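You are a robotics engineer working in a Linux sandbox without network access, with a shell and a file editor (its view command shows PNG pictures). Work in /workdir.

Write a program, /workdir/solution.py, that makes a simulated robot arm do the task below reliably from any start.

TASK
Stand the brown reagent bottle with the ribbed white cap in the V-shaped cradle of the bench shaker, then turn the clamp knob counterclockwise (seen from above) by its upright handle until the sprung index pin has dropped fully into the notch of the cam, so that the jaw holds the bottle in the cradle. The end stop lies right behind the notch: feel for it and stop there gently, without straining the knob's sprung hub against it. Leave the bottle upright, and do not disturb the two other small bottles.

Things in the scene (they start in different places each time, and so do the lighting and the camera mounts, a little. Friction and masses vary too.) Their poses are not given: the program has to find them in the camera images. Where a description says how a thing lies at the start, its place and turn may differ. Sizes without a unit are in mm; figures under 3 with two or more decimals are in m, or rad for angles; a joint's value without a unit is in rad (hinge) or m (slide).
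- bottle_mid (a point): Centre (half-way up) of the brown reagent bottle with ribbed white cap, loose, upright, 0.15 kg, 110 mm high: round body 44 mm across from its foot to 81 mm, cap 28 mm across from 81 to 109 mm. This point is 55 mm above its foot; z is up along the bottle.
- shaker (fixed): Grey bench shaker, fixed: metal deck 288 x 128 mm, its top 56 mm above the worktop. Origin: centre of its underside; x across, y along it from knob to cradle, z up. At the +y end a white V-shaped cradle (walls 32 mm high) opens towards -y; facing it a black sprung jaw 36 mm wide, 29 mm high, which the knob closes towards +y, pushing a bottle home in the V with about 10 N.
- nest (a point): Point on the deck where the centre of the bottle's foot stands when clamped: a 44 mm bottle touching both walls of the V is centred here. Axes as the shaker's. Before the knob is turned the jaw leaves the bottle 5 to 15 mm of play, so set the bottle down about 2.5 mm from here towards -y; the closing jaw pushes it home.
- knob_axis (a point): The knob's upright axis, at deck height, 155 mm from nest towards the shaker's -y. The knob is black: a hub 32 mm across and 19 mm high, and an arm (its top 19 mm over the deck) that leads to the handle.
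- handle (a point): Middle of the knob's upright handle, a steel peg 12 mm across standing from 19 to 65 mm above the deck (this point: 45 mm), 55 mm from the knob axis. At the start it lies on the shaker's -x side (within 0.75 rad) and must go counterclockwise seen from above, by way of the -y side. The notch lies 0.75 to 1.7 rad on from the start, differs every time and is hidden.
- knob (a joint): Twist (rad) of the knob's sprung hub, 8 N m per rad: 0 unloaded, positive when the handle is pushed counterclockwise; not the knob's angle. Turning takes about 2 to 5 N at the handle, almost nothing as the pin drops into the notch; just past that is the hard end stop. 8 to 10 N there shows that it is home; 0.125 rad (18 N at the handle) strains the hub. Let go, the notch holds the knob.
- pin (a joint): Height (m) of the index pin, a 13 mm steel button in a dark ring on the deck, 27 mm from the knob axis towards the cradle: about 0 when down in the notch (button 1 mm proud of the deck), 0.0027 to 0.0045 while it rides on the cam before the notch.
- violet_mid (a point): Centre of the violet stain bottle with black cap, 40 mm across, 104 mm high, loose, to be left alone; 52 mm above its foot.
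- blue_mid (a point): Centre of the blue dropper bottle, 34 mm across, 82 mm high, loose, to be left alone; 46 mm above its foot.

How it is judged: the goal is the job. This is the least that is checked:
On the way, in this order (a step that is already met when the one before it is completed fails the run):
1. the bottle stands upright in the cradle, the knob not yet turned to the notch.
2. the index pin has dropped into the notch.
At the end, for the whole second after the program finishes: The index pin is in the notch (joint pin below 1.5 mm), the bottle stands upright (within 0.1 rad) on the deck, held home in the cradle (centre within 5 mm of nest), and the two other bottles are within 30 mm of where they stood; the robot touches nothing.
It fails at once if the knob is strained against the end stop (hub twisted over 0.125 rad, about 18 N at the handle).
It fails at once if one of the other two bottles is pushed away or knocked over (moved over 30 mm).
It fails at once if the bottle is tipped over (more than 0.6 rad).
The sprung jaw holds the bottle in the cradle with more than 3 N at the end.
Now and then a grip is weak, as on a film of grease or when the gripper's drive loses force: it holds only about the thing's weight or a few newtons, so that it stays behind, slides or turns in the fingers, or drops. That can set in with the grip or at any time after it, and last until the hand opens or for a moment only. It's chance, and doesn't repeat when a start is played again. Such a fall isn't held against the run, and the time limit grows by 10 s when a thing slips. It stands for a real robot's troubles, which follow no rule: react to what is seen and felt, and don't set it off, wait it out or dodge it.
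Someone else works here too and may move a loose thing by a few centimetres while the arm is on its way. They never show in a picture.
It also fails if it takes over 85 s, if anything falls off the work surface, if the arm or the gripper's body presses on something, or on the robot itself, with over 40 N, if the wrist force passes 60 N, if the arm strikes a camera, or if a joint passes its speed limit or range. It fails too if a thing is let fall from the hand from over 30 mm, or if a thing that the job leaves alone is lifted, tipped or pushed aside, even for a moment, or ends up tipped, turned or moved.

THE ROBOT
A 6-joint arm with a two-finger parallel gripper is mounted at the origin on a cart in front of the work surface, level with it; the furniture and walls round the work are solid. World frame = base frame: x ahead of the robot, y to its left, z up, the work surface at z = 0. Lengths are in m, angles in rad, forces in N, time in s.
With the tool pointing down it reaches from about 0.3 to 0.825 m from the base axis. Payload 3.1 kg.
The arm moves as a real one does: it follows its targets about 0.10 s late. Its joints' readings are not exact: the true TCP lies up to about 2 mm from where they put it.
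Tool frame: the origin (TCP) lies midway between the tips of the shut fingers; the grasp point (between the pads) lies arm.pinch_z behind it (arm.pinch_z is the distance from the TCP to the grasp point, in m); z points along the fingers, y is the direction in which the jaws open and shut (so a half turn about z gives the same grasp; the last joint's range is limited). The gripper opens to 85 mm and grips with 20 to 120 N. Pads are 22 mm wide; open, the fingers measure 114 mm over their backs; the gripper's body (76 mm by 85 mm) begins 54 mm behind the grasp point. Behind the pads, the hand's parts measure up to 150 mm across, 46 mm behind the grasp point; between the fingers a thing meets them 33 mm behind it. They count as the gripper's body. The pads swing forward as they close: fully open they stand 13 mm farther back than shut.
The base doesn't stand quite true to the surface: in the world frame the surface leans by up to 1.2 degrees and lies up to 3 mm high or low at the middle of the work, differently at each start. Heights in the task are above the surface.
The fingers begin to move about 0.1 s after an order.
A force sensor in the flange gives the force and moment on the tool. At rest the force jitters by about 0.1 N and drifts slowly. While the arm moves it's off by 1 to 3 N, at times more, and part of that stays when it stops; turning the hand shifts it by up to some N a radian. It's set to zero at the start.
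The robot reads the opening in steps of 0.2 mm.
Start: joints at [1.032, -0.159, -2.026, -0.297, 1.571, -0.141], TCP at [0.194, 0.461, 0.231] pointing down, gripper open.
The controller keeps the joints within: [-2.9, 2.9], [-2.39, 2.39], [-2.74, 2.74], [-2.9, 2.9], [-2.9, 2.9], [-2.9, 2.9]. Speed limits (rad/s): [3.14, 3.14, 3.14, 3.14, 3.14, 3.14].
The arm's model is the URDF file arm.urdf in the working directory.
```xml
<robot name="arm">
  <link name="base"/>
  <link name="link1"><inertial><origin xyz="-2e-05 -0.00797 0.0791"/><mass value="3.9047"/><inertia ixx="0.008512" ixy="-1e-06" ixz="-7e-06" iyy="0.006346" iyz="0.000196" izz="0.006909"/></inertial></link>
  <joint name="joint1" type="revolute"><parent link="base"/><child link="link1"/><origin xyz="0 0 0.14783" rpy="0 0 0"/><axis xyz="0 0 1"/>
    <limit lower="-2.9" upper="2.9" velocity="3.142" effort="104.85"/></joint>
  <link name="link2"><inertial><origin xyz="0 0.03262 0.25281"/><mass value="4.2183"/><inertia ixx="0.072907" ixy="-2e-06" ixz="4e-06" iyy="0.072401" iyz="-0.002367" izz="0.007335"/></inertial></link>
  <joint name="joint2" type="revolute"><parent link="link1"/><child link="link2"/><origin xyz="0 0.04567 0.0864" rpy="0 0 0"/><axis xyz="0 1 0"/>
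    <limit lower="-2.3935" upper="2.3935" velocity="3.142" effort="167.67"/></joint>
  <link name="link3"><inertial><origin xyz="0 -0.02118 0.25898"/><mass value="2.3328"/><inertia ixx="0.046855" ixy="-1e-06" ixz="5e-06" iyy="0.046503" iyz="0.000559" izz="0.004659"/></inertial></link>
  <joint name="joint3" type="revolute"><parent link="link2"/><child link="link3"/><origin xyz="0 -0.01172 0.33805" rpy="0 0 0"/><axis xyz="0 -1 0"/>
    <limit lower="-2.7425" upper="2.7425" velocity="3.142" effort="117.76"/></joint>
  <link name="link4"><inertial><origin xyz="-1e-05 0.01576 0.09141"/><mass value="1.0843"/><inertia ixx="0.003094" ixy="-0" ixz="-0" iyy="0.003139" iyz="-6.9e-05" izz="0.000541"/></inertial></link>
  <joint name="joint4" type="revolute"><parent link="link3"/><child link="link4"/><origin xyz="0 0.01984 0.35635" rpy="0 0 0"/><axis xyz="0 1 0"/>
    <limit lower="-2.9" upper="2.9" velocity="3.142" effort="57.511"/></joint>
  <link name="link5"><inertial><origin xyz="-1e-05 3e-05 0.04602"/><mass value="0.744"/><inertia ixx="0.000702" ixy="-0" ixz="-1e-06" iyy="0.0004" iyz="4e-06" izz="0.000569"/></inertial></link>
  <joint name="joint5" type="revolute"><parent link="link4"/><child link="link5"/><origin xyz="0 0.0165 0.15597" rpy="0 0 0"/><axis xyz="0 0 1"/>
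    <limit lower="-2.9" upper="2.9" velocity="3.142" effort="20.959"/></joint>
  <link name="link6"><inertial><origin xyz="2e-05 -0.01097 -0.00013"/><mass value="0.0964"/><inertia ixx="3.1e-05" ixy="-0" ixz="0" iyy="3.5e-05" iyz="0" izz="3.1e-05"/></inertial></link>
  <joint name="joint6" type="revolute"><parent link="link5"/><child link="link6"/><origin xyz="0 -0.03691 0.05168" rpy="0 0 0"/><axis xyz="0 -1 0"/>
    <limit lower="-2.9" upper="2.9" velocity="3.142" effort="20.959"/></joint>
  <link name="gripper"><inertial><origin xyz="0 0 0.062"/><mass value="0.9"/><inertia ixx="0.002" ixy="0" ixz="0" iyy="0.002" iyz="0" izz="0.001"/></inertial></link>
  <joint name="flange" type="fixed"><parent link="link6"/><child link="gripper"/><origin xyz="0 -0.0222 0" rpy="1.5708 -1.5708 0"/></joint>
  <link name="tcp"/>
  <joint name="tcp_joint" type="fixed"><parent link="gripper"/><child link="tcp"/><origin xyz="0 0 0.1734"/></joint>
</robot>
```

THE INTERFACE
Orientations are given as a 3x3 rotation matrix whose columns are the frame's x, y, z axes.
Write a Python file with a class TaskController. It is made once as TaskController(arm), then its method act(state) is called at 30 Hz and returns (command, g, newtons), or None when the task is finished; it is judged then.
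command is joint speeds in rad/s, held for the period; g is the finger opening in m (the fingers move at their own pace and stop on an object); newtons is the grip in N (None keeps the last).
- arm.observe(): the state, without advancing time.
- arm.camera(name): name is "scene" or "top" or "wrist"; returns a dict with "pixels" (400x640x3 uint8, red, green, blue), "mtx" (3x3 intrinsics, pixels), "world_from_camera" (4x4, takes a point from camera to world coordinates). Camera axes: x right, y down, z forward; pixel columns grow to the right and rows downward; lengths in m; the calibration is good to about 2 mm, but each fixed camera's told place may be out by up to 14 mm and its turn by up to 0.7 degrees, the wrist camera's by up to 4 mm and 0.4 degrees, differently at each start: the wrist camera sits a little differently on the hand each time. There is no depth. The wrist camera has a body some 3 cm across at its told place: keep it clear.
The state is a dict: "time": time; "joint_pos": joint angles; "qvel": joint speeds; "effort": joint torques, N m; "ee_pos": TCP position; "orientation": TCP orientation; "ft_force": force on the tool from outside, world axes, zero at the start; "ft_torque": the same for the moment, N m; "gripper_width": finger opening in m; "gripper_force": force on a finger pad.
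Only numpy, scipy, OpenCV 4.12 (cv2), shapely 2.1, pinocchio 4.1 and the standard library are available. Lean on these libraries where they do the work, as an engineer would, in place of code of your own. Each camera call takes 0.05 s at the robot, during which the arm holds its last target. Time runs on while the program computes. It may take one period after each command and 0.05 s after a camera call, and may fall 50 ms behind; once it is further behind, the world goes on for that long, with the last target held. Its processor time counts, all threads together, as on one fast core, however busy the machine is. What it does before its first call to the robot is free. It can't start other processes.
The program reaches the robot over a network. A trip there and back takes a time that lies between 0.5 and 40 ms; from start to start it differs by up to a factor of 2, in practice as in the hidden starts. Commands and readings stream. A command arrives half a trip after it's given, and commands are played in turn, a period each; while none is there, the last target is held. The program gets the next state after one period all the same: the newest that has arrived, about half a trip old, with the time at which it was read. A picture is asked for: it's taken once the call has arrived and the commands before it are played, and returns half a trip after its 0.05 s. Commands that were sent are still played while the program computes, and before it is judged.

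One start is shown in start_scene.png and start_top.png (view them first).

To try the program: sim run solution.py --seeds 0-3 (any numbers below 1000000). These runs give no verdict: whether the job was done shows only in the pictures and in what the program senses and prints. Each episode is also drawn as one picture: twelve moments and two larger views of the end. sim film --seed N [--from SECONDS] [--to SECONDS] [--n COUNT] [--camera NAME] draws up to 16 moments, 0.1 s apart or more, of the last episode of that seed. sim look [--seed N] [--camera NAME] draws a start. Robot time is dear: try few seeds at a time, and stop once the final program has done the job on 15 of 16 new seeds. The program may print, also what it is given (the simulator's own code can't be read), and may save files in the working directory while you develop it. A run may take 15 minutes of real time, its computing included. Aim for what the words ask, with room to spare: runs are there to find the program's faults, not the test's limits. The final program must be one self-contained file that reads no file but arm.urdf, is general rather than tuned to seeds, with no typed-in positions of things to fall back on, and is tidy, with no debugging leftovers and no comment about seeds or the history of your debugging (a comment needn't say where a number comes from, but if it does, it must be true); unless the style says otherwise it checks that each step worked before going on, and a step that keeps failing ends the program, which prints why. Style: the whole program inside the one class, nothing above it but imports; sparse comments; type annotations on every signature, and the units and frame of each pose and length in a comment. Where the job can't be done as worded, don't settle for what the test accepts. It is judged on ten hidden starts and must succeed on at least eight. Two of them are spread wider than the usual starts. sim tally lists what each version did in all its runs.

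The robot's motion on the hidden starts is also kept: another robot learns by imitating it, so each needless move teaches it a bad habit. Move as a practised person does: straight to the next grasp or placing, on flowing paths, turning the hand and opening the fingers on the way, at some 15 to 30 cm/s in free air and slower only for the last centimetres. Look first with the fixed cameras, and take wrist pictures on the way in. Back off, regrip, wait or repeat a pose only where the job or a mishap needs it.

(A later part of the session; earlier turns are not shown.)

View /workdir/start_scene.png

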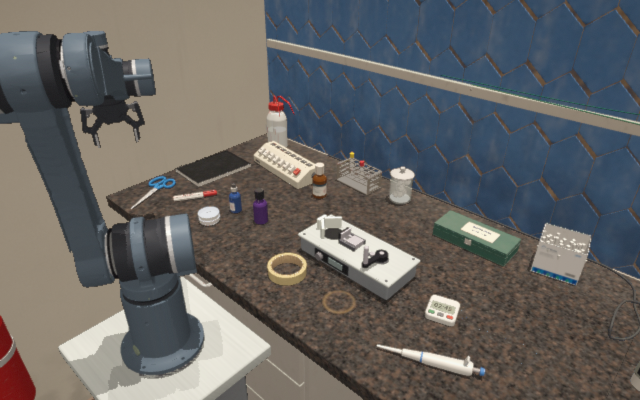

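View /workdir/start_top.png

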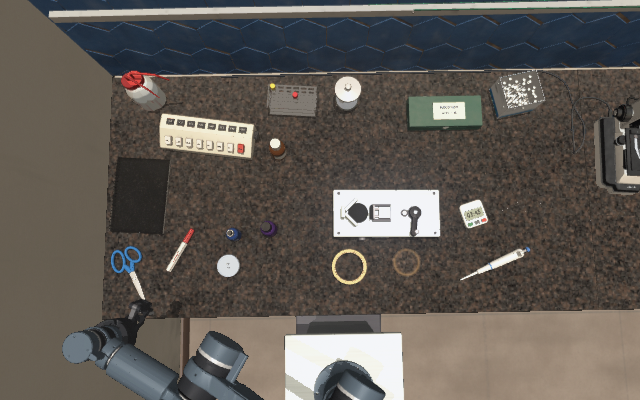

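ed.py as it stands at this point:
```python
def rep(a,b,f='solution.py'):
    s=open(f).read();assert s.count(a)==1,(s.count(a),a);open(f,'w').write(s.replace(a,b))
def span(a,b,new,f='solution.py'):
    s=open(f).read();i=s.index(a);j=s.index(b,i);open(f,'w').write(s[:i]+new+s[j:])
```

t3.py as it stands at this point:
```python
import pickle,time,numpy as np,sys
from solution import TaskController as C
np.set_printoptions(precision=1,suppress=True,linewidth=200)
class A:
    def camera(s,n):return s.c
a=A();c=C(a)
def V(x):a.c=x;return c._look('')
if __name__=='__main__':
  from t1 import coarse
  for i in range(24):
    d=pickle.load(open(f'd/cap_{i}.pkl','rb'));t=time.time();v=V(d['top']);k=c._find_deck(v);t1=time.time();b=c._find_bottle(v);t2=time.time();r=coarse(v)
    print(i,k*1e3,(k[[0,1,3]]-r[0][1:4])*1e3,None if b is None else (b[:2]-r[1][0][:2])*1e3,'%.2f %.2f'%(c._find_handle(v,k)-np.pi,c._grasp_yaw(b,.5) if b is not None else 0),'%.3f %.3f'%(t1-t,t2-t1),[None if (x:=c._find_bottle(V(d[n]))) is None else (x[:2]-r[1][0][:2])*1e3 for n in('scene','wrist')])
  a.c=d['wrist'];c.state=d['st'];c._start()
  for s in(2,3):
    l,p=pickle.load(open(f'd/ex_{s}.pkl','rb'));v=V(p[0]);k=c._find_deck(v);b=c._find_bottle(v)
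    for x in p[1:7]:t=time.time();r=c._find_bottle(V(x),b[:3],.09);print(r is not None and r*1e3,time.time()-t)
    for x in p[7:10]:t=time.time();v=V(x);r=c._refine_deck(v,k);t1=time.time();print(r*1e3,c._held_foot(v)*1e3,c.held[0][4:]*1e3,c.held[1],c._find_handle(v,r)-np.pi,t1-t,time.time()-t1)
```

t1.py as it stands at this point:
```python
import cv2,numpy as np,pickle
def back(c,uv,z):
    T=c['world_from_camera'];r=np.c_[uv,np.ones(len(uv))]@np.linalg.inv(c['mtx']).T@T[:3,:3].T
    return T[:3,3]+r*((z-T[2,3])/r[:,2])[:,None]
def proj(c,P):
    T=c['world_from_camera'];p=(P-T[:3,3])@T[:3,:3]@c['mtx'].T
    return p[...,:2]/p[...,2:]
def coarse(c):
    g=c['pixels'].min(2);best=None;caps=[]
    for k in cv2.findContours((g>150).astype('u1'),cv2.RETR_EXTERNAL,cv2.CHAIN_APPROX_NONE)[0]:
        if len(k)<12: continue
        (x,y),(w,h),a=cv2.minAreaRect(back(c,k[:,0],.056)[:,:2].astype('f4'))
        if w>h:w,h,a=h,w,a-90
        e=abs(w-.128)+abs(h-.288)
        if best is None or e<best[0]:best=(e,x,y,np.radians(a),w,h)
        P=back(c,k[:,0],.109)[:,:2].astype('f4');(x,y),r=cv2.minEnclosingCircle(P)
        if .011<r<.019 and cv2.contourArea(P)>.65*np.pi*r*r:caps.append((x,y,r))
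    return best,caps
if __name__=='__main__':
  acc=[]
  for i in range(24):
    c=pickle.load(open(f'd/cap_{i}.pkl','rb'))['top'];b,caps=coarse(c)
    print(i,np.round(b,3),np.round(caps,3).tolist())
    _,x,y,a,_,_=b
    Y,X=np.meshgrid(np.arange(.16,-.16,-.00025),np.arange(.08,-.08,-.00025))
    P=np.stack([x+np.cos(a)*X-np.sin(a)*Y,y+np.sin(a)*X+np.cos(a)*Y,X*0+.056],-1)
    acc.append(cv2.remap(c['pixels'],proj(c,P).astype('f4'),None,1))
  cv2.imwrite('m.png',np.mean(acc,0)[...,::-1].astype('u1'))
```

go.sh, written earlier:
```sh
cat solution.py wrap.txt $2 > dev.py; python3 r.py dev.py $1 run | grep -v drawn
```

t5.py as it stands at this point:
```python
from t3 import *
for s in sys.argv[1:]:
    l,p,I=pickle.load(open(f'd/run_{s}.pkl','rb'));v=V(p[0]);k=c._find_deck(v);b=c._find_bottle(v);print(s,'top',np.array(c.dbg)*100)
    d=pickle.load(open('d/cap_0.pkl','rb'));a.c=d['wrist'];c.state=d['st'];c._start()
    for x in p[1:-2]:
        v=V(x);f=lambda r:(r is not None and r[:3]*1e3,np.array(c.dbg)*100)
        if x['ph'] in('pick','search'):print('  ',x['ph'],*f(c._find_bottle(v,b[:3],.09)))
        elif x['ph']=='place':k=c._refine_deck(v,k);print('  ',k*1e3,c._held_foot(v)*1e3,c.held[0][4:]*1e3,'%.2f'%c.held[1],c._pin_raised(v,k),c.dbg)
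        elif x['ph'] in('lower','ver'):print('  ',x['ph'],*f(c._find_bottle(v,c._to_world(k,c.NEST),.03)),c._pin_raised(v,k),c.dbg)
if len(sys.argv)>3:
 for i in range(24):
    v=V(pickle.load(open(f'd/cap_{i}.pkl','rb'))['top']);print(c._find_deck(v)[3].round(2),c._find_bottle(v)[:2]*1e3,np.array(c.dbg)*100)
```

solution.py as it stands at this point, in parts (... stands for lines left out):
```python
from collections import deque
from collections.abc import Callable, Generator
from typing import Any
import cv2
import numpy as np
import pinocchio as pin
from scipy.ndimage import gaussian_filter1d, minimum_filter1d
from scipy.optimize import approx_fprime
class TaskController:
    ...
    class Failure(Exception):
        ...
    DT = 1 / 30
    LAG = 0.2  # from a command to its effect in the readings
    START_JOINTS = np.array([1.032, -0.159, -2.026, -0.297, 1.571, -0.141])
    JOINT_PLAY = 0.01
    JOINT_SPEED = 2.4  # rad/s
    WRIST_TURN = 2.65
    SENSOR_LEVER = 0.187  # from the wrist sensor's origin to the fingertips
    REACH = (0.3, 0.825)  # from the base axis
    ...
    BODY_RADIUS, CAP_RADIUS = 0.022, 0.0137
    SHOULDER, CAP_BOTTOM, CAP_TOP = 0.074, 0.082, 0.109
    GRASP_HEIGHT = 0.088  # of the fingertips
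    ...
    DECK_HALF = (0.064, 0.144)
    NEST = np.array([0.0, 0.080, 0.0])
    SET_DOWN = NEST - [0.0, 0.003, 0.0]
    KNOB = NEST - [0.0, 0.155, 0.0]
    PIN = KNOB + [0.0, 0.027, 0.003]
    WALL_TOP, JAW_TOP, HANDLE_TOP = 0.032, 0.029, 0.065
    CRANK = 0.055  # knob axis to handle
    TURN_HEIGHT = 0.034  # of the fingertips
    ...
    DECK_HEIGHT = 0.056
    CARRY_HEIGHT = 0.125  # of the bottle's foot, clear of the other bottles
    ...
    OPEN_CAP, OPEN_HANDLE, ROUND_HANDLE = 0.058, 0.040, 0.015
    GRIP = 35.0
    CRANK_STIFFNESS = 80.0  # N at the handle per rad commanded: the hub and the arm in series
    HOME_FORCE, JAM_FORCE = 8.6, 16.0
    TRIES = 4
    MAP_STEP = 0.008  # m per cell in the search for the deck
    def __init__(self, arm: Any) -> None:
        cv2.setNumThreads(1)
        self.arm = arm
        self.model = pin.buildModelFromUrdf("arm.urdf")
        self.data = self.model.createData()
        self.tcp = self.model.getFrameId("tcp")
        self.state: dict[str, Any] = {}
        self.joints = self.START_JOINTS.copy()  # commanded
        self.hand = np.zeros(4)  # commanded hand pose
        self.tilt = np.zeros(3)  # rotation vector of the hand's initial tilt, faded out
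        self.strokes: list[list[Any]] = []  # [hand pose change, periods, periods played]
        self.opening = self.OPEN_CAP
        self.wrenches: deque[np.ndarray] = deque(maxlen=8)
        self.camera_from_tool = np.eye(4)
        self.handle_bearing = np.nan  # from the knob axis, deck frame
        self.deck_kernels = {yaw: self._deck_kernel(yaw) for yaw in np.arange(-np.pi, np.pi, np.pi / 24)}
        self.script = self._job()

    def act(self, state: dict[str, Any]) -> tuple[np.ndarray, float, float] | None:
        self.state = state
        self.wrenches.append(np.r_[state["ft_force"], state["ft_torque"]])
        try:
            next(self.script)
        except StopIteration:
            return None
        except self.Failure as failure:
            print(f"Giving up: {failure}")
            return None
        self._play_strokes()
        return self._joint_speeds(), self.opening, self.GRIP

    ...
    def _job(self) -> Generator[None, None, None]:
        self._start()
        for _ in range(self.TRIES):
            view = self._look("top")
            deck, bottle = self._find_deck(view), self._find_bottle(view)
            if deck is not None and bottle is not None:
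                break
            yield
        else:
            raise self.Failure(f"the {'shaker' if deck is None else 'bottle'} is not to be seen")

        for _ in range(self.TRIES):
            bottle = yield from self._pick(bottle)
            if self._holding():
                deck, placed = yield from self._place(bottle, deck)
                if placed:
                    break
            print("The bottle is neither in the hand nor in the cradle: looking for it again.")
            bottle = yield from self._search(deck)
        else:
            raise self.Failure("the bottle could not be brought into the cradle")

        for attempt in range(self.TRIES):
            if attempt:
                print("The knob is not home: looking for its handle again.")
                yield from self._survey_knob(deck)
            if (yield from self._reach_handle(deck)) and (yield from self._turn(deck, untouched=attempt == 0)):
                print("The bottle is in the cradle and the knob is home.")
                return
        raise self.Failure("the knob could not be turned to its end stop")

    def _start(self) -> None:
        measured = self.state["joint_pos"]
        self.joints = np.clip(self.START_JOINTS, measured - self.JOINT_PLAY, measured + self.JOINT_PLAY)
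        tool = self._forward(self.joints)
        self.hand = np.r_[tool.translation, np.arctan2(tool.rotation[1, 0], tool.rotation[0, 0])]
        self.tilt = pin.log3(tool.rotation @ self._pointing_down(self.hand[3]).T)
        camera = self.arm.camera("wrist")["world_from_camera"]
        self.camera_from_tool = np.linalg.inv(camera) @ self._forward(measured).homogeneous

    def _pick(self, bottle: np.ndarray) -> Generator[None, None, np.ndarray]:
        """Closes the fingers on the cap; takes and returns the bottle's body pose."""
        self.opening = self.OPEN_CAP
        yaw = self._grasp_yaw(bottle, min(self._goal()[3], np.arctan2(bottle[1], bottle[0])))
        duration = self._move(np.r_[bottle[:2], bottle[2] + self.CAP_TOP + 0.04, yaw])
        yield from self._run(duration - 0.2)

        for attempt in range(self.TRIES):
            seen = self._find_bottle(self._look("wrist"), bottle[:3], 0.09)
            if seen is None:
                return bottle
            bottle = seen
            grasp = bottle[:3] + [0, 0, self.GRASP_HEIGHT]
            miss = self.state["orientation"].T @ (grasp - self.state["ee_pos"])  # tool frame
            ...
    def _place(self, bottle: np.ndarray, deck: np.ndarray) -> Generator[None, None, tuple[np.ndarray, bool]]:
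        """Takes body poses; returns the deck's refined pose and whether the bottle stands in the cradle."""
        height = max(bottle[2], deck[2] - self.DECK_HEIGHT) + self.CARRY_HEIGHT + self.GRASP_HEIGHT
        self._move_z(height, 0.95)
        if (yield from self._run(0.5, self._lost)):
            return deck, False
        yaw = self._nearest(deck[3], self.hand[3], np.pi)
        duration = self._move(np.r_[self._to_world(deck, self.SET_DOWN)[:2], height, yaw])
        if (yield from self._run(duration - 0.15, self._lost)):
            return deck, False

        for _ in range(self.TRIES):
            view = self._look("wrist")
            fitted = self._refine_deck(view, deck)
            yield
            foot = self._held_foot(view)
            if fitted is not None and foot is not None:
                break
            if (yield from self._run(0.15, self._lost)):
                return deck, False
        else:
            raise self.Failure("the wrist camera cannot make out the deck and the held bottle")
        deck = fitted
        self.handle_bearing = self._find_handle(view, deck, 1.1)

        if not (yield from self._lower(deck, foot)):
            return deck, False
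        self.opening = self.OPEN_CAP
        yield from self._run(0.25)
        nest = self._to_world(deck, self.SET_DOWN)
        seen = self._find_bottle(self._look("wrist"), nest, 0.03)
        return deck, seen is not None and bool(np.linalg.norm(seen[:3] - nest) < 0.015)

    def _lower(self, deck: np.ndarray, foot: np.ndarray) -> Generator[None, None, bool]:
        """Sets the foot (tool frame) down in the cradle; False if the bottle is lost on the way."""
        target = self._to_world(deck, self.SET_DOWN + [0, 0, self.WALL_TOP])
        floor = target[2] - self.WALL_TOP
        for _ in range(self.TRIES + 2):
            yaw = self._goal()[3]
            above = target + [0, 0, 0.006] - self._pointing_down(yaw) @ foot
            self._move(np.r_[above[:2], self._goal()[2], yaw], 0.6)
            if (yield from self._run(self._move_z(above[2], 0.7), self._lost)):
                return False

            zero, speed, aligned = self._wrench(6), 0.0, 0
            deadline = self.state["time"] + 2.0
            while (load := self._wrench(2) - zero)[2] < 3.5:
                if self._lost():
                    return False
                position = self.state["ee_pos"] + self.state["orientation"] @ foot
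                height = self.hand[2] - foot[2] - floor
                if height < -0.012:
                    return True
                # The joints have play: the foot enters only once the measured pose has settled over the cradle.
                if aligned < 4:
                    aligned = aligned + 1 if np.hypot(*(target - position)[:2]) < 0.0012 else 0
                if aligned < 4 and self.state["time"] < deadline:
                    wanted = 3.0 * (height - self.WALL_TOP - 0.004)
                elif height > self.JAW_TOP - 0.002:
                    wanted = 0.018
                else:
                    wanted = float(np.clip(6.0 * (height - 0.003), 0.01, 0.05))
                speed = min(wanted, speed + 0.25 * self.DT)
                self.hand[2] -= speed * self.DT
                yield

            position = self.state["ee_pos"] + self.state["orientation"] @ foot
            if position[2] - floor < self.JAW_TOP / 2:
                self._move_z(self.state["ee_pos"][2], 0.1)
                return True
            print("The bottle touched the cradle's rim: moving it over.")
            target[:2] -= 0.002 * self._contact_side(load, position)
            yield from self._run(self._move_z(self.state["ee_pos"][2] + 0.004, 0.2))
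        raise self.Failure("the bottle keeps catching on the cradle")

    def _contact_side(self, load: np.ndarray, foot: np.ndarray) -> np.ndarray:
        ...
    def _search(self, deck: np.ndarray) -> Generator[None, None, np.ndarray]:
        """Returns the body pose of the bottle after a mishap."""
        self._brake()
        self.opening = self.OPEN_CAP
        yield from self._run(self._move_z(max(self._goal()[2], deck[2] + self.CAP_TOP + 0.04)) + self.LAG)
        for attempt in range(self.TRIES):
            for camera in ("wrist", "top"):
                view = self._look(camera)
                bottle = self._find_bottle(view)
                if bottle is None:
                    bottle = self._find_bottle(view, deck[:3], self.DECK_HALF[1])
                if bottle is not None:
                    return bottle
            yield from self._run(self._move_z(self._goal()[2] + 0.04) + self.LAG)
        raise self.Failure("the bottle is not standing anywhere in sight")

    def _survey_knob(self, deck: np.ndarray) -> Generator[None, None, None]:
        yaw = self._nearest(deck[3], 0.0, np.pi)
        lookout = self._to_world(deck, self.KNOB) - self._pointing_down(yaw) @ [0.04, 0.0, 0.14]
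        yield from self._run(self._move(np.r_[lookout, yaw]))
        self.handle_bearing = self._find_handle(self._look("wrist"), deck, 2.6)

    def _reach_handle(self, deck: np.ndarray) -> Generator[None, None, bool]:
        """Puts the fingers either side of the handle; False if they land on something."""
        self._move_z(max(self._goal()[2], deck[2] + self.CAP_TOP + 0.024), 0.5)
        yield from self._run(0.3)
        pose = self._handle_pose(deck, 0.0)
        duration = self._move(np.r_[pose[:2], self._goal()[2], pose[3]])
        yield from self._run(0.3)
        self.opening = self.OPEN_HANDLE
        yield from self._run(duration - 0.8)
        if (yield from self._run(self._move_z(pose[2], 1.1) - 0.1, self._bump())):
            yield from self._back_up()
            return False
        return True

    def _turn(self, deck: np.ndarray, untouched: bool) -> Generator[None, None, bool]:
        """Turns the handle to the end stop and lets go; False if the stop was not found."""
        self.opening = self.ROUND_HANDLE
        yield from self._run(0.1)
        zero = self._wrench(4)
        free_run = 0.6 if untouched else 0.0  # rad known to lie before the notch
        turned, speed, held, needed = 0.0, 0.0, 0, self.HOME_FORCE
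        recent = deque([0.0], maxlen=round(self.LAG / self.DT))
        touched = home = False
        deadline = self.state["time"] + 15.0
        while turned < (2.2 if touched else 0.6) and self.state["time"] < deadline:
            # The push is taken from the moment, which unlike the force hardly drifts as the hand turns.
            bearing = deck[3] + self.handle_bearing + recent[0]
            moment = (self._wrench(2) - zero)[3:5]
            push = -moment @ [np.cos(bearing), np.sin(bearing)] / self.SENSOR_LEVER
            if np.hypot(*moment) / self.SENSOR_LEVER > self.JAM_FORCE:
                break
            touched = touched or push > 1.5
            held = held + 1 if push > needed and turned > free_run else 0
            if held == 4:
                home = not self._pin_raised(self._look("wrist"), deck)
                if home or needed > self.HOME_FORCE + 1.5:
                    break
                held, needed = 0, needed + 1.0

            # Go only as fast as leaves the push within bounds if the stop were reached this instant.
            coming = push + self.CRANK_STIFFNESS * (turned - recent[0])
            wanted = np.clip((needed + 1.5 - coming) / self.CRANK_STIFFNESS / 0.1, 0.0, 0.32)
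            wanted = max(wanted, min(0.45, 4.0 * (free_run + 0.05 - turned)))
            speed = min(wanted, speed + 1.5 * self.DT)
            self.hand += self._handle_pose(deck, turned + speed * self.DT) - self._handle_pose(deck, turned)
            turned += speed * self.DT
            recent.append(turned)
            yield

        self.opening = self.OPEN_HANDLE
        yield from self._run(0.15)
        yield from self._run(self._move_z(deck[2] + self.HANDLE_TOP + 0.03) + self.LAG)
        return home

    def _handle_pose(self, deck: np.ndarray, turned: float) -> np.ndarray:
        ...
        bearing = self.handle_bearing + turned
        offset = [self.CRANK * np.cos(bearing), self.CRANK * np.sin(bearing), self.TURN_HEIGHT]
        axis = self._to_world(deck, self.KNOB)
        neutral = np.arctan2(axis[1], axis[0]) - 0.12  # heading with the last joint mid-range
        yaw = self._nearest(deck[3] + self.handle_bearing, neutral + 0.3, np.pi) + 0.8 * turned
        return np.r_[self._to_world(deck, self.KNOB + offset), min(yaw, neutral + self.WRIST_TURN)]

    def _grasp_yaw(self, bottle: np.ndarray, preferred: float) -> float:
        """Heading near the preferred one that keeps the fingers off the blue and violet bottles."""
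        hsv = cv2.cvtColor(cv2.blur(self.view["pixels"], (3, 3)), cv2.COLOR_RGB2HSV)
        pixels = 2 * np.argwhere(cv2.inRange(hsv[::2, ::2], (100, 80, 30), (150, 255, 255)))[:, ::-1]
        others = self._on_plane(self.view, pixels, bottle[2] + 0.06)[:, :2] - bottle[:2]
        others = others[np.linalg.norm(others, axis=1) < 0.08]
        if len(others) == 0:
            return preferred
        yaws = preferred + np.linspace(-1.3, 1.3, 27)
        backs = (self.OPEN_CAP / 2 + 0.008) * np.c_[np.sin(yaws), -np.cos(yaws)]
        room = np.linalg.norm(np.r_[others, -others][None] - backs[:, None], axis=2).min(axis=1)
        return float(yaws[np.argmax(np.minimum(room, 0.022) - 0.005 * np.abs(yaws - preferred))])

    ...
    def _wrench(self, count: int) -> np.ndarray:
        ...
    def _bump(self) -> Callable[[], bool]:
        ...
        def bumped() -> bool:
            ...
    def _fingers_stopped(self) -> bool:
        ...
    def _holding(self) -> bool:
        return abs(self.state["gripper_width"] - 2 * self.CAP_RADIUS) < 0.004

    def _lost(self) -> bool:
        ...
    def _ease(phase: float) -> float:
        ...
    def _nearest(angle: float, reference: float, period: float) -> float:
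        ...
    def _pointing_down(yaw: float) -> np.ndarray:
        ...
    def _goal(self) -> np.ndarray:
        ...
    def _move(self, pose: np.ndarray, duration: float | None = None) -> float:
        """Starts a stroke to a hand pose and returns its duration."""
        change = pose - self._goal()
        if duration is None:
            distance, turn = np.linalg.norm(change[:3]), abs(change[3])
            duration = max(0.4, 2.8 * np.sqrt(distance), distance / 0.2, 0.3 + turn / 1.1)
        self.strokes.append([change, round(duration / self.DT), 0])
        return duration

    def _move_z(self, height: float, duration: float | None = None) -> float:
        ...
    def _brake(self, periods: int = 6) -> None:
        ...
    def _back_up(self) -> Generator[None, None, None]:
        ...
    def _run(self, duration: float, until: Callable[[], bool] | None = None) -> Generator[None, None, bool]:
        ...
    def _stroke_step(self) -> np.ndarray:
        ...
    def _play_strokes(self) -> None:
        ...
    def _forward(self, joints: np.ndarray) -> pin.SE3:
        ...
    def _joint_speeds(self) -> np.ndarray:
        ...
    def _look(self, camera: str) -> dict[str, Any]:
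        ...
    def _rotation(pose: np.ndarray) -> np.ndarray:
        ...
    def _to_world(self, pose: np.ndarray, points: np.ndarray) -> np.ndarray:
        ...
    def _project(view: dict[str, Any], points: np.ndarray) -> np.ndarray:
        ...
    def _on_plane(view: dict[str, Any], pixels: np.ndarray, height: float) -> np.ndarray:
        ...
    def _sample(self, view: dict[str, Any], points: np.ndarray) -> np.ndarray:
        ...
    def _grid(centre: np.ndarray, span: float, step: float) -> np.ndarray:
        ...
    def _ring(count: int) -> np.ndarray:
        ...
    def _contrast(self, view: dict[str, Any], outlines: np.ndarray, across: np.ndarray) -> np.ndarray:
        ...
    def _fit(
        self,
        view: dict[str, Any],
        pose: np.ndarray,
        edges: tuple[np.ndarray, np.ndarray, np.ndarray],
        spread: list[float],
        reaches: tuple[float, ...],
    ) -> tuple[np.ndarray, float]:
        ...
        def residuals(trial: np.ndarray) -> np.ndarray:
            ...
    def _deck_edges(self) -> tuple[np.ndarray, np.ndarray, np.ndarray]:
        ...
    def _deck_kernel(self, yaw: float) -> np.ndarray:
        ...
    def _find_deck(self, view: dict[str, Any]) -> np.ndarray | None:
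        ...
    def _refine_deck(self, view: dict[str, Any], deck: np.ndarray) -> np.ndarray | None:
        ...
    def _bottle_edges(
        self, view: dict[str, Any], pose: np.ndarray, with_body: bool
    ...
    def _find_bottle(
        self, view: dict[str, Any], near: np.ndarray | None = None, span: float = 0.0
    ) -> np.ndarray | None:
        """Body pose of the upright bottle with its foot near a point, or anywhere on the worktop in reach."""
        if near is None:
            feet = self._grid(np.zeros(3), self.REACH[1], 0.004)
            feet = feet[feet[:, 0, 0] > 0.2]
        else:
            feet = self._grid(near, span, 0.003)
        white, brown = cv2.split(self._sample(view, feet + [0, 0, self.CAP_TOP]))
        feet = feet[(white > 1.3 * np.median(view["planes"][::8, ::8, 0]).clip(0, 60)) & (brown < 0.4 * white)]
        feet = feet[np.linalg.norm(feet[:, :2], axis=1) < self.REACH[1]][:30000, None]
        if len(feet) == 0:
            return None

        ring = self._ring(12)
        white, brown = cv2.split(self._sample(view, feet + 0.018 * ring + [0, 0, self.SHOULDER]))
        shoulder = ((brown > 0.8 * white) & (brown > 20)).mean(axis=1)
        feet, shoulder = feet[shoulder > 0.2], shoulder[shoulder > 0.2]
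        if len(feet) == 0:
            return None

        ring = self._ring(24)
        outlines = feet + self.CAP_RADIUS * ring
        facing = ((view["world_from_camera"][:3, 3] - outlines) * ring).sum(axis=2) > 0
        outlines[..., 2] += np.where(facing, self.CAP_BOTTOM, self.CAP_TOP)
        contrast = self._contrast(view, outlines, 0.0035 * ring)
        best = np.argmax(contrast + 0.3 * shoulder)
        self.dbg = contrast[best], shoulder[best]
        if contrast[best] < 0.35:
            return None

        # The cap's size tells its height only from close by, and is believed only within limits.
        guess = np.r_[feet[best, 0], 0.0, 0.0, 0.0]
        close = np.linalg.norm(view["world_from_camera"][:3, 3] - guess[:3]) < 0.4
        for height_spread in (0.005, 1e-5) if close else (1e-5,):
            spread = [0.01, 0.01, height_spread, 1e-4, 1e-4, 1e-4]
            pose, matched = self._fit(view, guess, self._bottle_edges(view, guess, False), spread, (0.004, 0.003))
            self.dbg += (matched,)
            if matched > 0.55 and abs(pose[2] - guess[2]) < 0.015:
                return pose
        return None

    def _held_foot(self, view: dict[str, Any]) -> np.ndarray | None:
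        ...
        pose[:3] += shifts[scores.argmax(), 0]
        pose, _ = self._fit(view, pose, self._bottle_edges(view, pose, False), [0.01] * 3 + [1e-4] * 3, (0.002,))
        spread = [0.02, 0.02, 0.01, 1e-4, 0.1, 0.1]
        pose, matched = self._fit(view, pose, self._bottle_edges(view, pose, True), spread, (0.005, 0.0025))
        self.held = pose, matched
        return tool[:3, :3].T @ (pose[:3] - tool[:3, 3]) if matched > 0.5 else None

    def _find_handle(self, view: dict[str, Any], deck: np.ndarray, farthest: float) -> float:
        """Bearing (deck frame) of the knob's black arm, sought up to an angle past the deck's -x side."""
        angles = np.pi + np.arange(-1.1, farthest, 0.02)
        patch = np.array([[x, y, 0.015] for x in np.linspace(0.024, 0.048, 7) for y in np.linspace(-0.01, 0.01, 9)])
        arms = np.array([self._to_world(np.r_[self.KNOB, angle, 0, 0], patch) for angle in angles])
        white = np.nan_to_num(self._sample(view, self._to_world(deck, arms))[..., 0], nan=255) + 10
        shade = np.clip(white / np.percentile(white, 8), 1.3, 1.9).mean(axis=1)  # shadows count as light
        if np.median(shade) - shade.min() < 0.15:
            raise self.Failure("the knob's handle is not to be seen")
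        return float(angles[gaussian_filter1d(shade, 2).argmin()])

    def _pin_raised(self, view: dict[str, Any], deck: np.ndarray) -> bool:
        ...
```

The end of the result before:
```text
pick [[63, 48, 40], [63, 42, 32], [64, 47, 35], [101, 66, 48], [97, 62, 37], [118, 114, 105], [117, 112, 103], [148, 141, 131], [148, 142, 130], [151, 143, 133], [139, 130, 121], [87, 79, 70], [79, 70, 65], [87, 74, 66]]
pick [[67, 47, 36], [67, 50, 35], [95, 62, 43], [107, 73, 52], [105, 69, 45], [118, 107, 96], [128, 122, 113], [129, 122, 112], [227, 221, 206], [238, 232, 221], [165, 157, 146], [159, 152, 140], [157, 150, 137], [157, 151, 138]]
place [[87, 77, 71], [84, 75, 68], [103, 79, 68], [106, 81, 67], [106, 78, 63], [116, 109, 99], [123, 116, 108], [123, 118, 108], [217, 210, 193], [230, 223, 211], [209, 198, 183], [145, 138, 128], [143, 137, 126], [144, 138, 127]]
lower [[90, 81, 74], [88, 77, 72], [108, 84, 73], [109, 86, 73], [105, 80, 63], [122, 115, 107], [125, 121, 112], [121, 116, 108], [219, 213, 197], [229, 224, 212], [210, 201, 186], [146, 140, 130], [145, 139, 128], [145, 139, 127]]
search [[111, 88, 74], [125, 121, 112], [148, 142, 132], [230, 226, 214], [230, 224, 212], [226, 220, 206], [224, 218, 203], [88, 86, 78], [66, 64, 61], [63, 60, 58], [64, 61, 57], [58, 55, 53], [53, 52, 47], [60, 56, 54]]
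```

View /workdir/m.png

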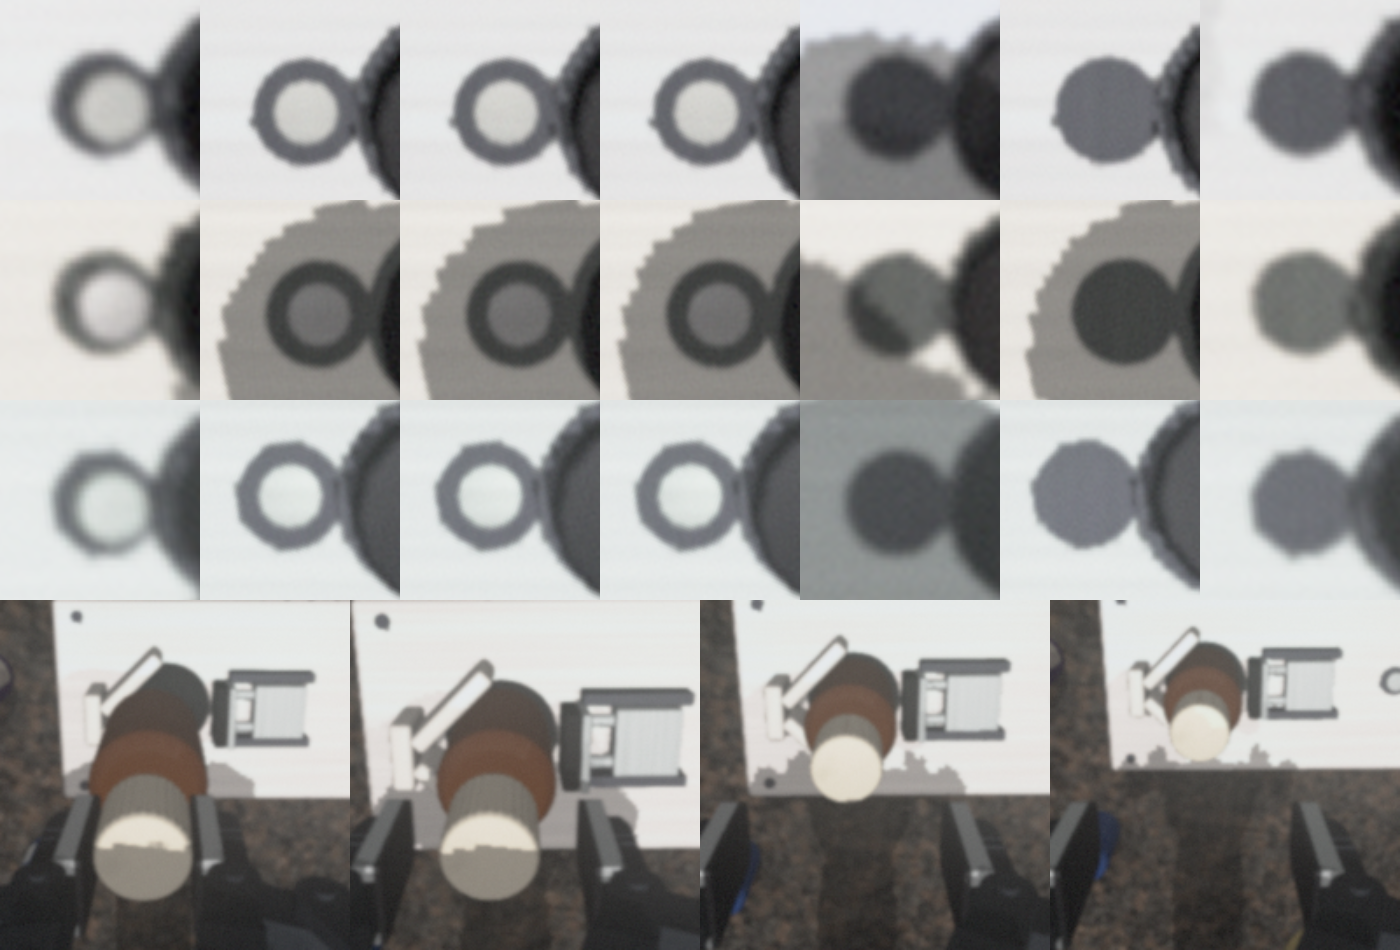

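```bash
cd /workdir; python3 - <<'E'
from ed import *
import re
s=open('solution.py').read();s=re.sub(r'.*self\.(dbg|held) \+?=.*\n','',s);open('solution.py','w').write(s)
rep(",round(s.dbg,2)","",'wrap.txt')
span("        for _ in range(self.TRIES):\n            bottle = yield from self._pick","    def _start",'''        for _ in range(self.TRIES):
            grasped = yield from self._pick(bottle)
            if grasped is not None:
                deck, foot = yield from self._carry(grasped, deck)
                if foot is not None and (yield from self._set_down(deck, foot)):
                    break
            print("The bottle is not where it should be: looking for it again.")
            bottle = yield from self._search(deck)
            if self._in_cradle(bottle, deck):
                break
        else:
            raise self.Failure("the bottle could not be brought into the cradle")

        for attempt in range(self.TRIES - 1):
            if attempt or self.handle_bearing is None:
                deck = yield from self._survey_knob(deck)
            if (yield from self._reach_handle(deck)) and (yield from self._turn(deck, attempt)):
                if not self._pin_raised(self._look("wrist"), deck):
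                    print("The bottle is in the cradle and the pin is in the notch.")
                    return
            print("The knob is not home yet.")
        raise self.Failure("the knob could not be turned until the pin dropped into the notch")

''')
span("    def _pick","    def _lower",'''    def _pick(self, bottle: np.ndarray) -> Generator[None, None, np.ndarray | None]:
        """Grips the bottle (a body pose) by its cap; returns its refined pose, or None if it was missed."""
        self.opening = self.OPEN_CAP
        yaw = self._grasp_yaw(bottle, np.arctan2(bottle[1], bottle[0]), 0.024)
        duration = self._move(np.r_[bottle[:2], bottle[2] + self.CAP_TOP + 0.04, yaw])
        yield from self._run(duration - 0.2)

        for attempt in range(self.TRIES):
            seen = self._find_bottle(self._look("wrist"), bottle[:3], 0.08)
            if seen is None:
                return None
            bottle = seen
            grasp = bottle[:3] + [0, 0, self.GRASP_HEIGHT]
            miss = self.state["orientation"].T @ (grasp - self._goal()[:3])  # tool frame
            if np.all(np.abs(miss) < [0.005, 0.006, 0.005]):
                break
            if attempt and np.hypot(*miss[:2]) > 0.015:
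                yield from self._run(self._move_z(bottle[2] + self.CAP_TOP + 0.02))
            yaw = self._grasp_yaw(bottle, yaw, 0.012)
            duration = self._move(np.r_[grasp[:2], self._goal()[2], yaw])
            yield from self._run(duration - 0.4)
            if (yield from self._run(self._move_z(grasp[2], None if attempt else 0.85) + 0.1, self._bump())):
                yield from self._back_up()
        else:
            return None

        for _ in range(2):
            self.opening = 0.0
            yield from self._run(0.9, self._fingers_stopped)
            yield from self._run(0.1)
            if self._holding():
                return bottle
            print("The grip on the cap is not firm.")
            self.opening = self.OPEN_CAP
            empty = self._lost()
            yield from self._run(0.4)
            if empty:
                break
        return None

    def _carry(
        self, bottle: np.ndarray, deck: np.ndarray
    ) -> Generator[None, None, tuple[np.ndarray, np.ndarray | None]]:
        """Takes body poses; returns the deck's refined one and the bottle's foot (tool frame; None if lost)."""
        height = max(bottle[2], deck[2] - self.DECK_HEIGHT) + self.CARRY_HEIGHT + self.GRASP_HEIGHT
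        self._move_z(height, 0.95)
        if (yield from self._run(0.5, self._lost)):
            return deck, None
        yaw = self._nearest(deck[3], 0.0, np.pi)
        duration = self._move(np.r_[self._to_world(deck, self.SET_DOWN)[:2], height, yaw])
        if (yield from self._run(duration - 0.15, self._lost)):
            return deck, None

        for _ in range(self.TRIES):
            view = self._look("wrist")
            fitted, foot = self._refine_deck(view, deck), self._held_foot(view)
            if fitted is not None and foot is not None:
                self.handle_bearing = self._find_handle(view, fitted, 1.1)
                return fitted, foot
            if (yield from self._run(self._move(self._goal() + [-0.012, 0.012, 0.0, 0.0]), self._lost)):
                return deck, None
        raise self.Failure("the wrist camera cannot make out the deck and the held bottle")

    def _set_down(self, deck: np.ndarray, foot: np.ndarray) -> Generator[None, None, bool]:
        """Stands the foot (tool frame) in the cradle and lets go; True if it is felt or seen to be there."""
        if not (yield from self._lower(deck, foot)):
            return False
        landing = self.state["ee_pos"] + self.state["orientation"] @ foot
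        self.opening = self.OPEN_CAP
        yield from self._run(0.2)
        place = self._to_world(deck, self.SET_DOWN)
        if np.linalg.norm(landing - place) < 0.006:
            return True
        seen = self._find_bottle(self._look("wrist"), place, 0.03)
        return seen is not None and self._in_cradle(seen, deck)

    def _in_cradle(self, bottle: np.ndarray, deck: np.ndarray) -> bool:
        return bool(np.linalg.norm(bottle[:3] - self._to_world(deck, self.SET_DOWN)) < 0.013)

''')
rep('''Sets the foot (tool frame) down in the cradle; False''','''Lowers the foot (tool frame) until it lands in the cradle; False''')
rep("        for attempt in range(self.TRIES):\n            for camera","        for _ in range(self.TRIES - 1):\n            for camera")
span("            for camera in","    def _reach_handle",'''            view = self._look("wrist")
            for near, span in ((self._to_world(deck, self.NEST), 0.07), (None, 0.0)):
                if (bottle := self._find_bottle(view, near, span)) is not None:
                    return bottle
            if (bottle := self._find_bottle(self._look("top"))) is not None:
                return bottle
            yield from self._run(self._move(self._goal() + [-0.03, 0.03, 0.04, 0.0]) + self.LAG)
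        raise self.Failure("the bottle is not standing anywhere in sight")

    def _survey_knob(self, deck: np.ndarray) -> Generator[None, None, np.ndarray]:
        """Finds the handle afresh from above; takes and returns the deck's body pose."""
        yaw = self._nearest(deck[3], 0.0, np.pi)
        lookout = self._to_world(deck, self.KNOB) - self._pointing_down(yaw) @ [0.04, 0.0, 0.14]
        yield from self._run(self._move(np.r_[lookout, yaw]))
        view = self._look("wrist")
        if (fitted := self._refine_deck(view, deck)) is not None:
            deck = fitted
        self.handle_bearing = self._find_handle(view, deck, 2.6)
        if self.handle_bearing is None:
            raise self.Failure("the knob's handle is not to be seen")
        return deck

''')
rep("untouched: bool","attempt: int")
rep('''0.6 if untouched else 0.0  # rad known to lie before the notch
        turned, speed, held, needed = 0.0, 0.0, 0, self.HOME_FORCE''','''0.0 if attempt else 0.6  # rad known to lie before the notch
        needed = self.HOME_FORCE + 0.7 * attempt
        turned, speed, held, touched = 0.0, 0.0, 0, False''')
rep("        touched = home = False\n","")
rep("while turned < (2.2","while held < 5 and turned < (2.2")
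span("            if held == 4:","\n            # Go only","")
rep("        return home\n","        return held == 5\n")
rep('''farthest: float) -> float:''','''farthest: float) -> float | None:''')
rep('''            raise self.Failure("the knob's handle is not to be seen")
        return float(''','''            return None
        return float(''')
rep("self.handle_bearing = np.nan ","self.view: dict[str, Any] = {}  # the latest picture\n        self.handle_bearing: float | None = None ")
rep('''preferred: float) -> float:
        """Heading near the preferred one that keeps the fingers off the blue and violet bottles."""''','''preferred: float, margin: float) -> float:
        """Heading near the preferred one that keeps the fingers a margin off the blue and violet bottles."""''')
rep("np.minimum(room, 0.022)","np.minimum(room, margin)")
rep('''        return abs(self.state["gripper_width"] - 2 * self.CAP_RADIUS) < 0.004''','''        on_cap = abs(self.state["gripper_width"] - 2 * self.CAP_RADIUS) < 0.004
        return on_cap and self.state["gripper_force"] > 0.5 * self.GRIP''')
rep("distance / 0.2,","distance / 0.18,")
rep('''        shoulder = ((brown > 0.8 * white) & (brown > 20)).mean(axis=1)
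        feet, shoulder = feet[shoulder > 0.2], shoulder[shoulder > 0.2]
''','''        shoulder = np.sort(np.nan_to_num(brown / (white + 10)), axis=1)[:, -4].clip(0, 1)
        brown_enough = shoulder > (0.55 if near is None else 0.25)  # glare from the deck pales the glass
        feet, shoulder = feet[brown_enough], shoulder[brown_enough]
''')
rep("contrast + 0.3 * shoulder","contrast + 0.5 * shoulder")
rep("def _turn(s,d,**k)","def _turn(s,d,k)",'wrap.txt');rep("_turn(d,**k)","_turn(d,k)",'wrap.txt')
rep("def _place(s,*a):s.ph='place';return super()._place(*a)","def _carry(s,*a):s.ph='place';s.t0=s.state['time'];return super()._carry(*a)",'wrap.txt')
E
cat > t5.py <<'E'
from t3 import *
f=lambda r:r is not None and r[:3]*1e3
for s in sys.argv[1:]:
    l,p,I=pickle.load(open(f'd/run_{s}.pkl','rb'));v=V(p[0]);k=I['deck'];b=c._find_bottle(v);print(s,f(b))
    for x in p[1:-1]:
        if x['ph'] in('turn','place'):continue
        v=V(x);t=time.time()
        print('  ',x['ph'],x['n'],'near',f(c._find_bottle(v,b[:3],.08)),'nest',f(c._find_bottle(v,c._to_world(k,c.NEST),.07)),'any',f(c._find_bottle(v)),'%.3f'%(time.time()-t))
from t1 import coarse
print([np.linalg.norm(c._find_bottle(v:=V(pickle.load(open(f'd/cap_{i}.pkl','rb'))['top']))[:2]-coarse(v)[1][0][:2]).round(3).item() for i in range(24)])
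E
python3 t5.py $(seq 0 13)
```

```text
0 [472.4 179.7  -0. ]
   pick wrist near [462.1 176.2   5.8] nest False any [462.  176.2   5.8] 0.010
   pick wrist near [461.9 175.6   4.9] nest False any [461.8 175.6   4.8] 0.012
   lower wrist near False nest [644.2  -7.3  57.9] any False 0.011
   ver wrist near False nest [644.8  -3.5  57.7] any False 0.014
   ver top near False nest False any False 0.015
1 [539.  398.2  -0. ]
   pick wrist near [546.9 383.9  -2.5] nest False any [546.9 383.9  -2.5] 0.011
   pick wrist near [546.8 383.5  -2.8] nest False any [546.8 383.5  -2.7] 0.010
   lower wrist near False nest [621.8  81.9  52.4] any False 0.013
   ver wrist near False nest [619.5  83.9  52.6] any False 0.013
   ver top near False nest [584.2 153.1  50.1] any False 0.014
2 [508.5 265.9  -0. ]
   pick wrist near [512.  249.7   3.3] nest False any [512.  249.7   3.3] 0.011
   pick wrist near [510.8 249.1   0.6] nest False any [510.8 249.1   0.6] 0.009
   lower wrist near False nest [511.1  16.1  53.6] any False 0.013
   ver wrist near False nest [511.8  18.4  55.4] any False 0.012
   ver top near False nest False any False 0.015
3 [516.1 222.1  -0. ]
   pick wrist near [505.  253.5   2.4] nest False any [505.  253.5   2.4] 0.015
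   pick wrist near [504.7 253.4   0.3] nest False any [504.6 253.4   0.3] 0.016
   lower wrist near False nest [608.7 -91.9  56.6] any False 0.019
   ver wrist near False nest [607.5 -87.7  56.7] any False 0.017
   ver top near False nest False any False 0.025
4 [533.8 265.1  -0. ]
   pick wrist near [544.3 263.7  -2.4] nest False any [544.3 263.8  -2.4] 0.017
   search wrist near [544.  263.9  -2.1] nest False any [544.2 263.9  -1.7] 0.016
   pick wrist near [544.3 263.6  -2.7] nest False any [544.3 263.6  -2.7] 0.013
   pick wrist near [544.1 263.2  -3.3] nest False any [544.2 263.2  -3.2] 0.013
   search wrist near [543.7 263.8  -3.1] nest False any [543.7 263.8  -3.2] 0.014
   pick wrist near [544.2 263.6  -2.7] nest False any [544.2 263.6  -2.7] 0.014
   pick wrist near [544.  263.2  -3.3] nest False any [544.  263.2  -3.3] 0.012
   lower wrist near False nest [625.8  74.8  51.8] any False 0.012
   ver wrist near False nest False any False 0.014
   ver top near False nest [604.2 133.6  51.1] any False 0.017
5 [596.  337.4  -0. ]
   pick wrist near [599.3 340.7   2. ] nest False any [599.3 340.7   2.2] 0.017
   pick wrist near [599.1 340.4   1.2] nest False any [599.1 340.4   1.2] 0.016
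   lower wrist near False nest [587.7 -13.5  50.8] any False 0.028
   ver wrist near False nest [588.2  -9.8  51.8] any False 0.016
   ver top near [644.2 287.2  -0. ] nest [576.   39.7  48.7] any False 0.038
6 [638.9 155.9  -0. ]
   pick wrist near [641.  157.8   2.9] nest False any [640.9 157.7   2.7] 0.016
   pick wrist near [640.8 157.5   2. ] nest False any [640.7 157.4   1.9] 0.013
   lower wrist near False nest [604.  -14.8  58.2] any False 0.017
   ver wrist near False nest [602.9 -11.5  56.9] any False 0.016
   ver top near False nest False any False 0.018
7 [513.2 251.   -0. ]
   pick wrist near [511.1 251.4   6.6] nest False any [511.1 251.4   6.5] 0.023
   pick wrist near [510.8 251.    4.9] nest False any [510.8 251.    4.8] 0.024
   lower wrist near False nest [617.  -29.9  56.9] any False 0.023
   ver wrist near False nest [617.6 -27.2  59. ] any False 0.021
   ver top near False nest False any False 0.041
8 [458.5 176.3  -0. ]
   pick wrist near [465.  195.6  -0.2] nest False any [465.1 195.6  -0.2] 0.022
   pick wrist near [464.6 195.6  -0.7] nest False any [464.6 195.6  -0.7] 0.013
   lower wrist near False nest [485.  -11.7  55.3] any False 0.016
   ver wrist near False nest [483.3  -8.2  55.6] any False 0.019
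   ver top near False nest False any False 0.014
9 [560.1 424.1  -0. ]
   pick wrist near [528.4 408.   -3.9] nest False any [528.4 408.   -3.8] 0.013
   pick wrist near [527.2 407.6  -4.9] nest False any [527.3 407.6  -4.7] 0.012
   lower wrist near False nest [599.8 127.1  52.3] any False 0.011
   search wrist near False nest [599.7 127.2  51. ] any False 0.012
   search top near False nest False any False 0.014
   search wrist near False nest False any False 0.015
   search top near False nest False any False 0.013
   search wrist near False nest [599.4 127.6  50.1] any False 0.016
   search top near False nest False any False 0.013
   search wrist near False nest False any False 0.014
   search top near False nest False any False 0.013
   search wrist near False nest [596.3 128.1  50.1] any False 0.015
   search top near False nest False any False 0.013
10 [463.1 294.9  -0. ]
   pick wrist near [460.4 290.1   3.8] nest False any [460.4 290.1   3.8] 0.017
   pick wrist near [459.9 289.3   1.1] nest False any [459.9 289.3   1.1] 0.016
   lower wrist near False nest [641.5 -18.9  51.8] any False 0.016
   ver wrist near False nest [642.5 -16.5  57.9] any False 0.016
   ver top near [529.8 235.2  -0. ] nest False any False 0.018
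11 [464.2 268.8  -0. ]
   pick wrist near [482.7 268.4   0.7] nest False any [482.7 268.4   0.7] 0.018
   pick wrist near [480.7 268.4  -5.2] nest False any [480.8 268.4  -5.1] 0.015
   pick wrist near [480.7 268.4  -5.4] nest False any [480.7 268.4  -5.4] 0.015
   lower wrist near False nest [655.3 -51.5  52.3] any False 0.016
   ver wrist near False nest [655.2 -47.6  54.2] any False 0.017
   ver top near False nest False any False 0.019
12 [470.  327.9  -0. ]
   pick wrist near [470.2 320.8   0.9] nest False any [470.2 320.8   0.8] 0.014
   pick wrist near [470.9 318.8   0.3] nest False any [470.9 318.9   0.3] 0.015
   lower wrist near False nest [499.7  16.5  59.4] any False 0.017
   ver wrist near False nest [500.1  17.9  61.8] any False 0.016
   ver top near False nest False any False 0.016
13 [505.7 444.7  -0. ]
   pick wrist near [477.  405.3   3.9] nest False any [476.9 405.3   3.8] 0.013
   pick wrist near [476.3 404.9   3.1] nest False any [476.3 404.9   3.1] 0.013
   lower wrist near False nest [540.9  75.   56.1] any False 0.016
   ver wrist near False nest [540.3  78.   56.5] any False 0.011
   ver top near False nest False any False 0.020
[0.002, 0.0, 0.001, 0.001, 0.001, 0.0, 0.0, 0.001, 0.002, 0.001, 0.001, 0.0, 0.0, 0.0, 0.002, 0.002, 0.005, 0.001, 0.0, 0.003, 0.003, 0.001, 0.001, 0.0]
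```

```bash
cd /workdir; python3 - <<'E'
from ed import *
rep('''self._look("top"))) is not None:
                return bottle''','''self._look("top"))) is not None:
                if np.all(np.abs((bottle[:3] - deck[:3]) @ self._rotation(deck))[:2] < self.DECK_HALF):
                    bottle[2] = deck[2]
                return bottle''')
E
cat > fa.txt <<'E'
    def _joint_speeds(s):
        if s.ph=='place' and not hasattr(s,'did'):
            s.opening=.029
            if s.state['ee_pos'][2]>.105:s.opening=0.;s.did=1
        return super()._joint_speeds()
E
cat > fb.txt <<'E'
    def _held_foot(s,v):return super()._held_foot(v)+([.006,0,0] if s.hand[0]>.55 else [0,.005,0])
E
cat > fc.txt <<'E'
    def _lost(s):
        if s.ph=='lower' and s.state['ee_pos'][2]-s.info['deck'][2]<.113:s.opening=.04;s.k=getattr(s,'k',0)+1;return s.k>5
        return super()._lost()
E
sh go.sh 9 fa.txt; sh go.sh 7-8 fb.txt; sh go.sh 10 fc.txt
```

```text
seed 9: ran (23.37 s, 0.07 s of it while the program computed)
  peaks (forces smoothed over 0.04 s; joint_speed as a share of its limit): {'wrist_N': 10.14, 'joint_speed': 0.36}; upsets: ['reagent_amber was moved 22 mm at 1.6 s']
  printed:
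    0.00 bottle [560.1 424.1  -0. ] 
    2.08 bottle [528.3 408.2  -3.6] 
    3.19 bottle [527.3 407.6  -4.8] 
    The bottle is not where it should be: looking for it again.
    4.28 search
    4.88 bottle None 
    4.88 bottle [526.8 407.3  -3.6] 
    5.43 bottle [526.9 407.2  -3.8] 
    6.42 bottle [526.1 406.7  -4.7] 
    The bottle is not where it should be: looking for it again.
    7.37 search
    8.03 bottle None 
    8.03 bottle [528.  406.2  -3. ] 
    8.55 bottle [528.  406.2  -3.6] 
    9.53 bottle [527.1 405.4  -4.8] 
    11.95 deck [607.8  50.2  51.1 130.9  -9.    7.9] foot [-2.3 -0.4 89. ]
    14.37 down True [ 0.9 -2.8  2.5]
    16.57 turn 0.42
    21.87 pin False
    The bottle is in the cradle and the pin is in the notch.
1 run
seed 7: ran (20.12 s, 0.09 s of it while the program computed)
  peaks (forces smoothed over 0.04 s; joint_speed as a share of its limit): {'wrist_N': 10.47, 'joint_speed': 0.23}
  printed:
    0.00 bottle [513.2 251.   -0. ] 
    2.16 bottle [511.2 251.4   6.7] 
    3.14 bottle [510.9 251.1   5.1] 
    5.66 deck [ 603.6 -104.    53.5 -169.7   14.8   -2.5] foot [ 6.2 -1.3 89.5]
    The bottle touched the cradle's rim: moving it over.
    9.52 down True [ 2.8 -5.5  3.1]
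    11.65 turn 0.02
    18.62 pin False
    The bottle is in the cradle and the pin is in the notch.
seed 8: ran (22.59 s, 0.07 s of it while the program computed)
  peaks (forces smoothed over 0.04 s; joint_speed as a share of its limit): {'wrist_N': 11.38, 'joint_speed': 0.33}; upsets: ['reagent_amber was moved 16 mm at 1.7 s']
  printed:
    0.00 bottle [458.5 176.3  -0. ] 
    2.17 bottle [465.  195.6  -0.4] 
    3.16 bottle [464.5 195.6  -0.9] 
    The bottle is not where it should be: looking for it again.
    4.12 search
    4.78 bottle None 
    4.78 bottle [463.8 196.   -0.2] 
    5.30 bottle [464.1 196.   -0.1] 
    6.28 bottle [463.4 195.9  -1.1] 
    8.43 deck [492.9 -88.4  54.8 131.5  -3.5   9.6] foot [-1.3  4.4 88. ]
    The bottle touched the cradle's rim: moving it over.
    The bottle touched the cradle's rim: moving it over.
    14.18 down True [-1.4 -5.1  1.8]
    16.35 turn 0.28
    21.08 pin False
    The bottle is in the cradle and the pin is in the notch.
2 run
seed 10: ran (18.37 s, 0.07 s of it while the program computed)
  peaks (forces smoothed over 0.04 s; joint_speed as a share of its limit): {'wrist_N': 10.38, 'joint_speed': 0.24}
  printed:
    0.00 bottle [463.1 294.9  -0. ] 
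    1.80 bottle [460.5 290.    3.8] 
    2.78 bottle [459.8 289.2   1. ] 
    5.57 deck [ 622.7  -92.1   49.3 -214.4    8.4   13.3] foot [-2.1 -2.6 89.6]
    7.48 down False [ 0.3 -3.2 13.8]
    The bottle is not where it should be: looking for it again.
    7.48 search
    8.32 bottle [641.8 -20.7  52.3] [ 3.4 -6.1  2.7]
    10.24 turn -0.20
    16.88 pin False
    The bottle is in the cradle and the pin is in the notch.
1 run
```

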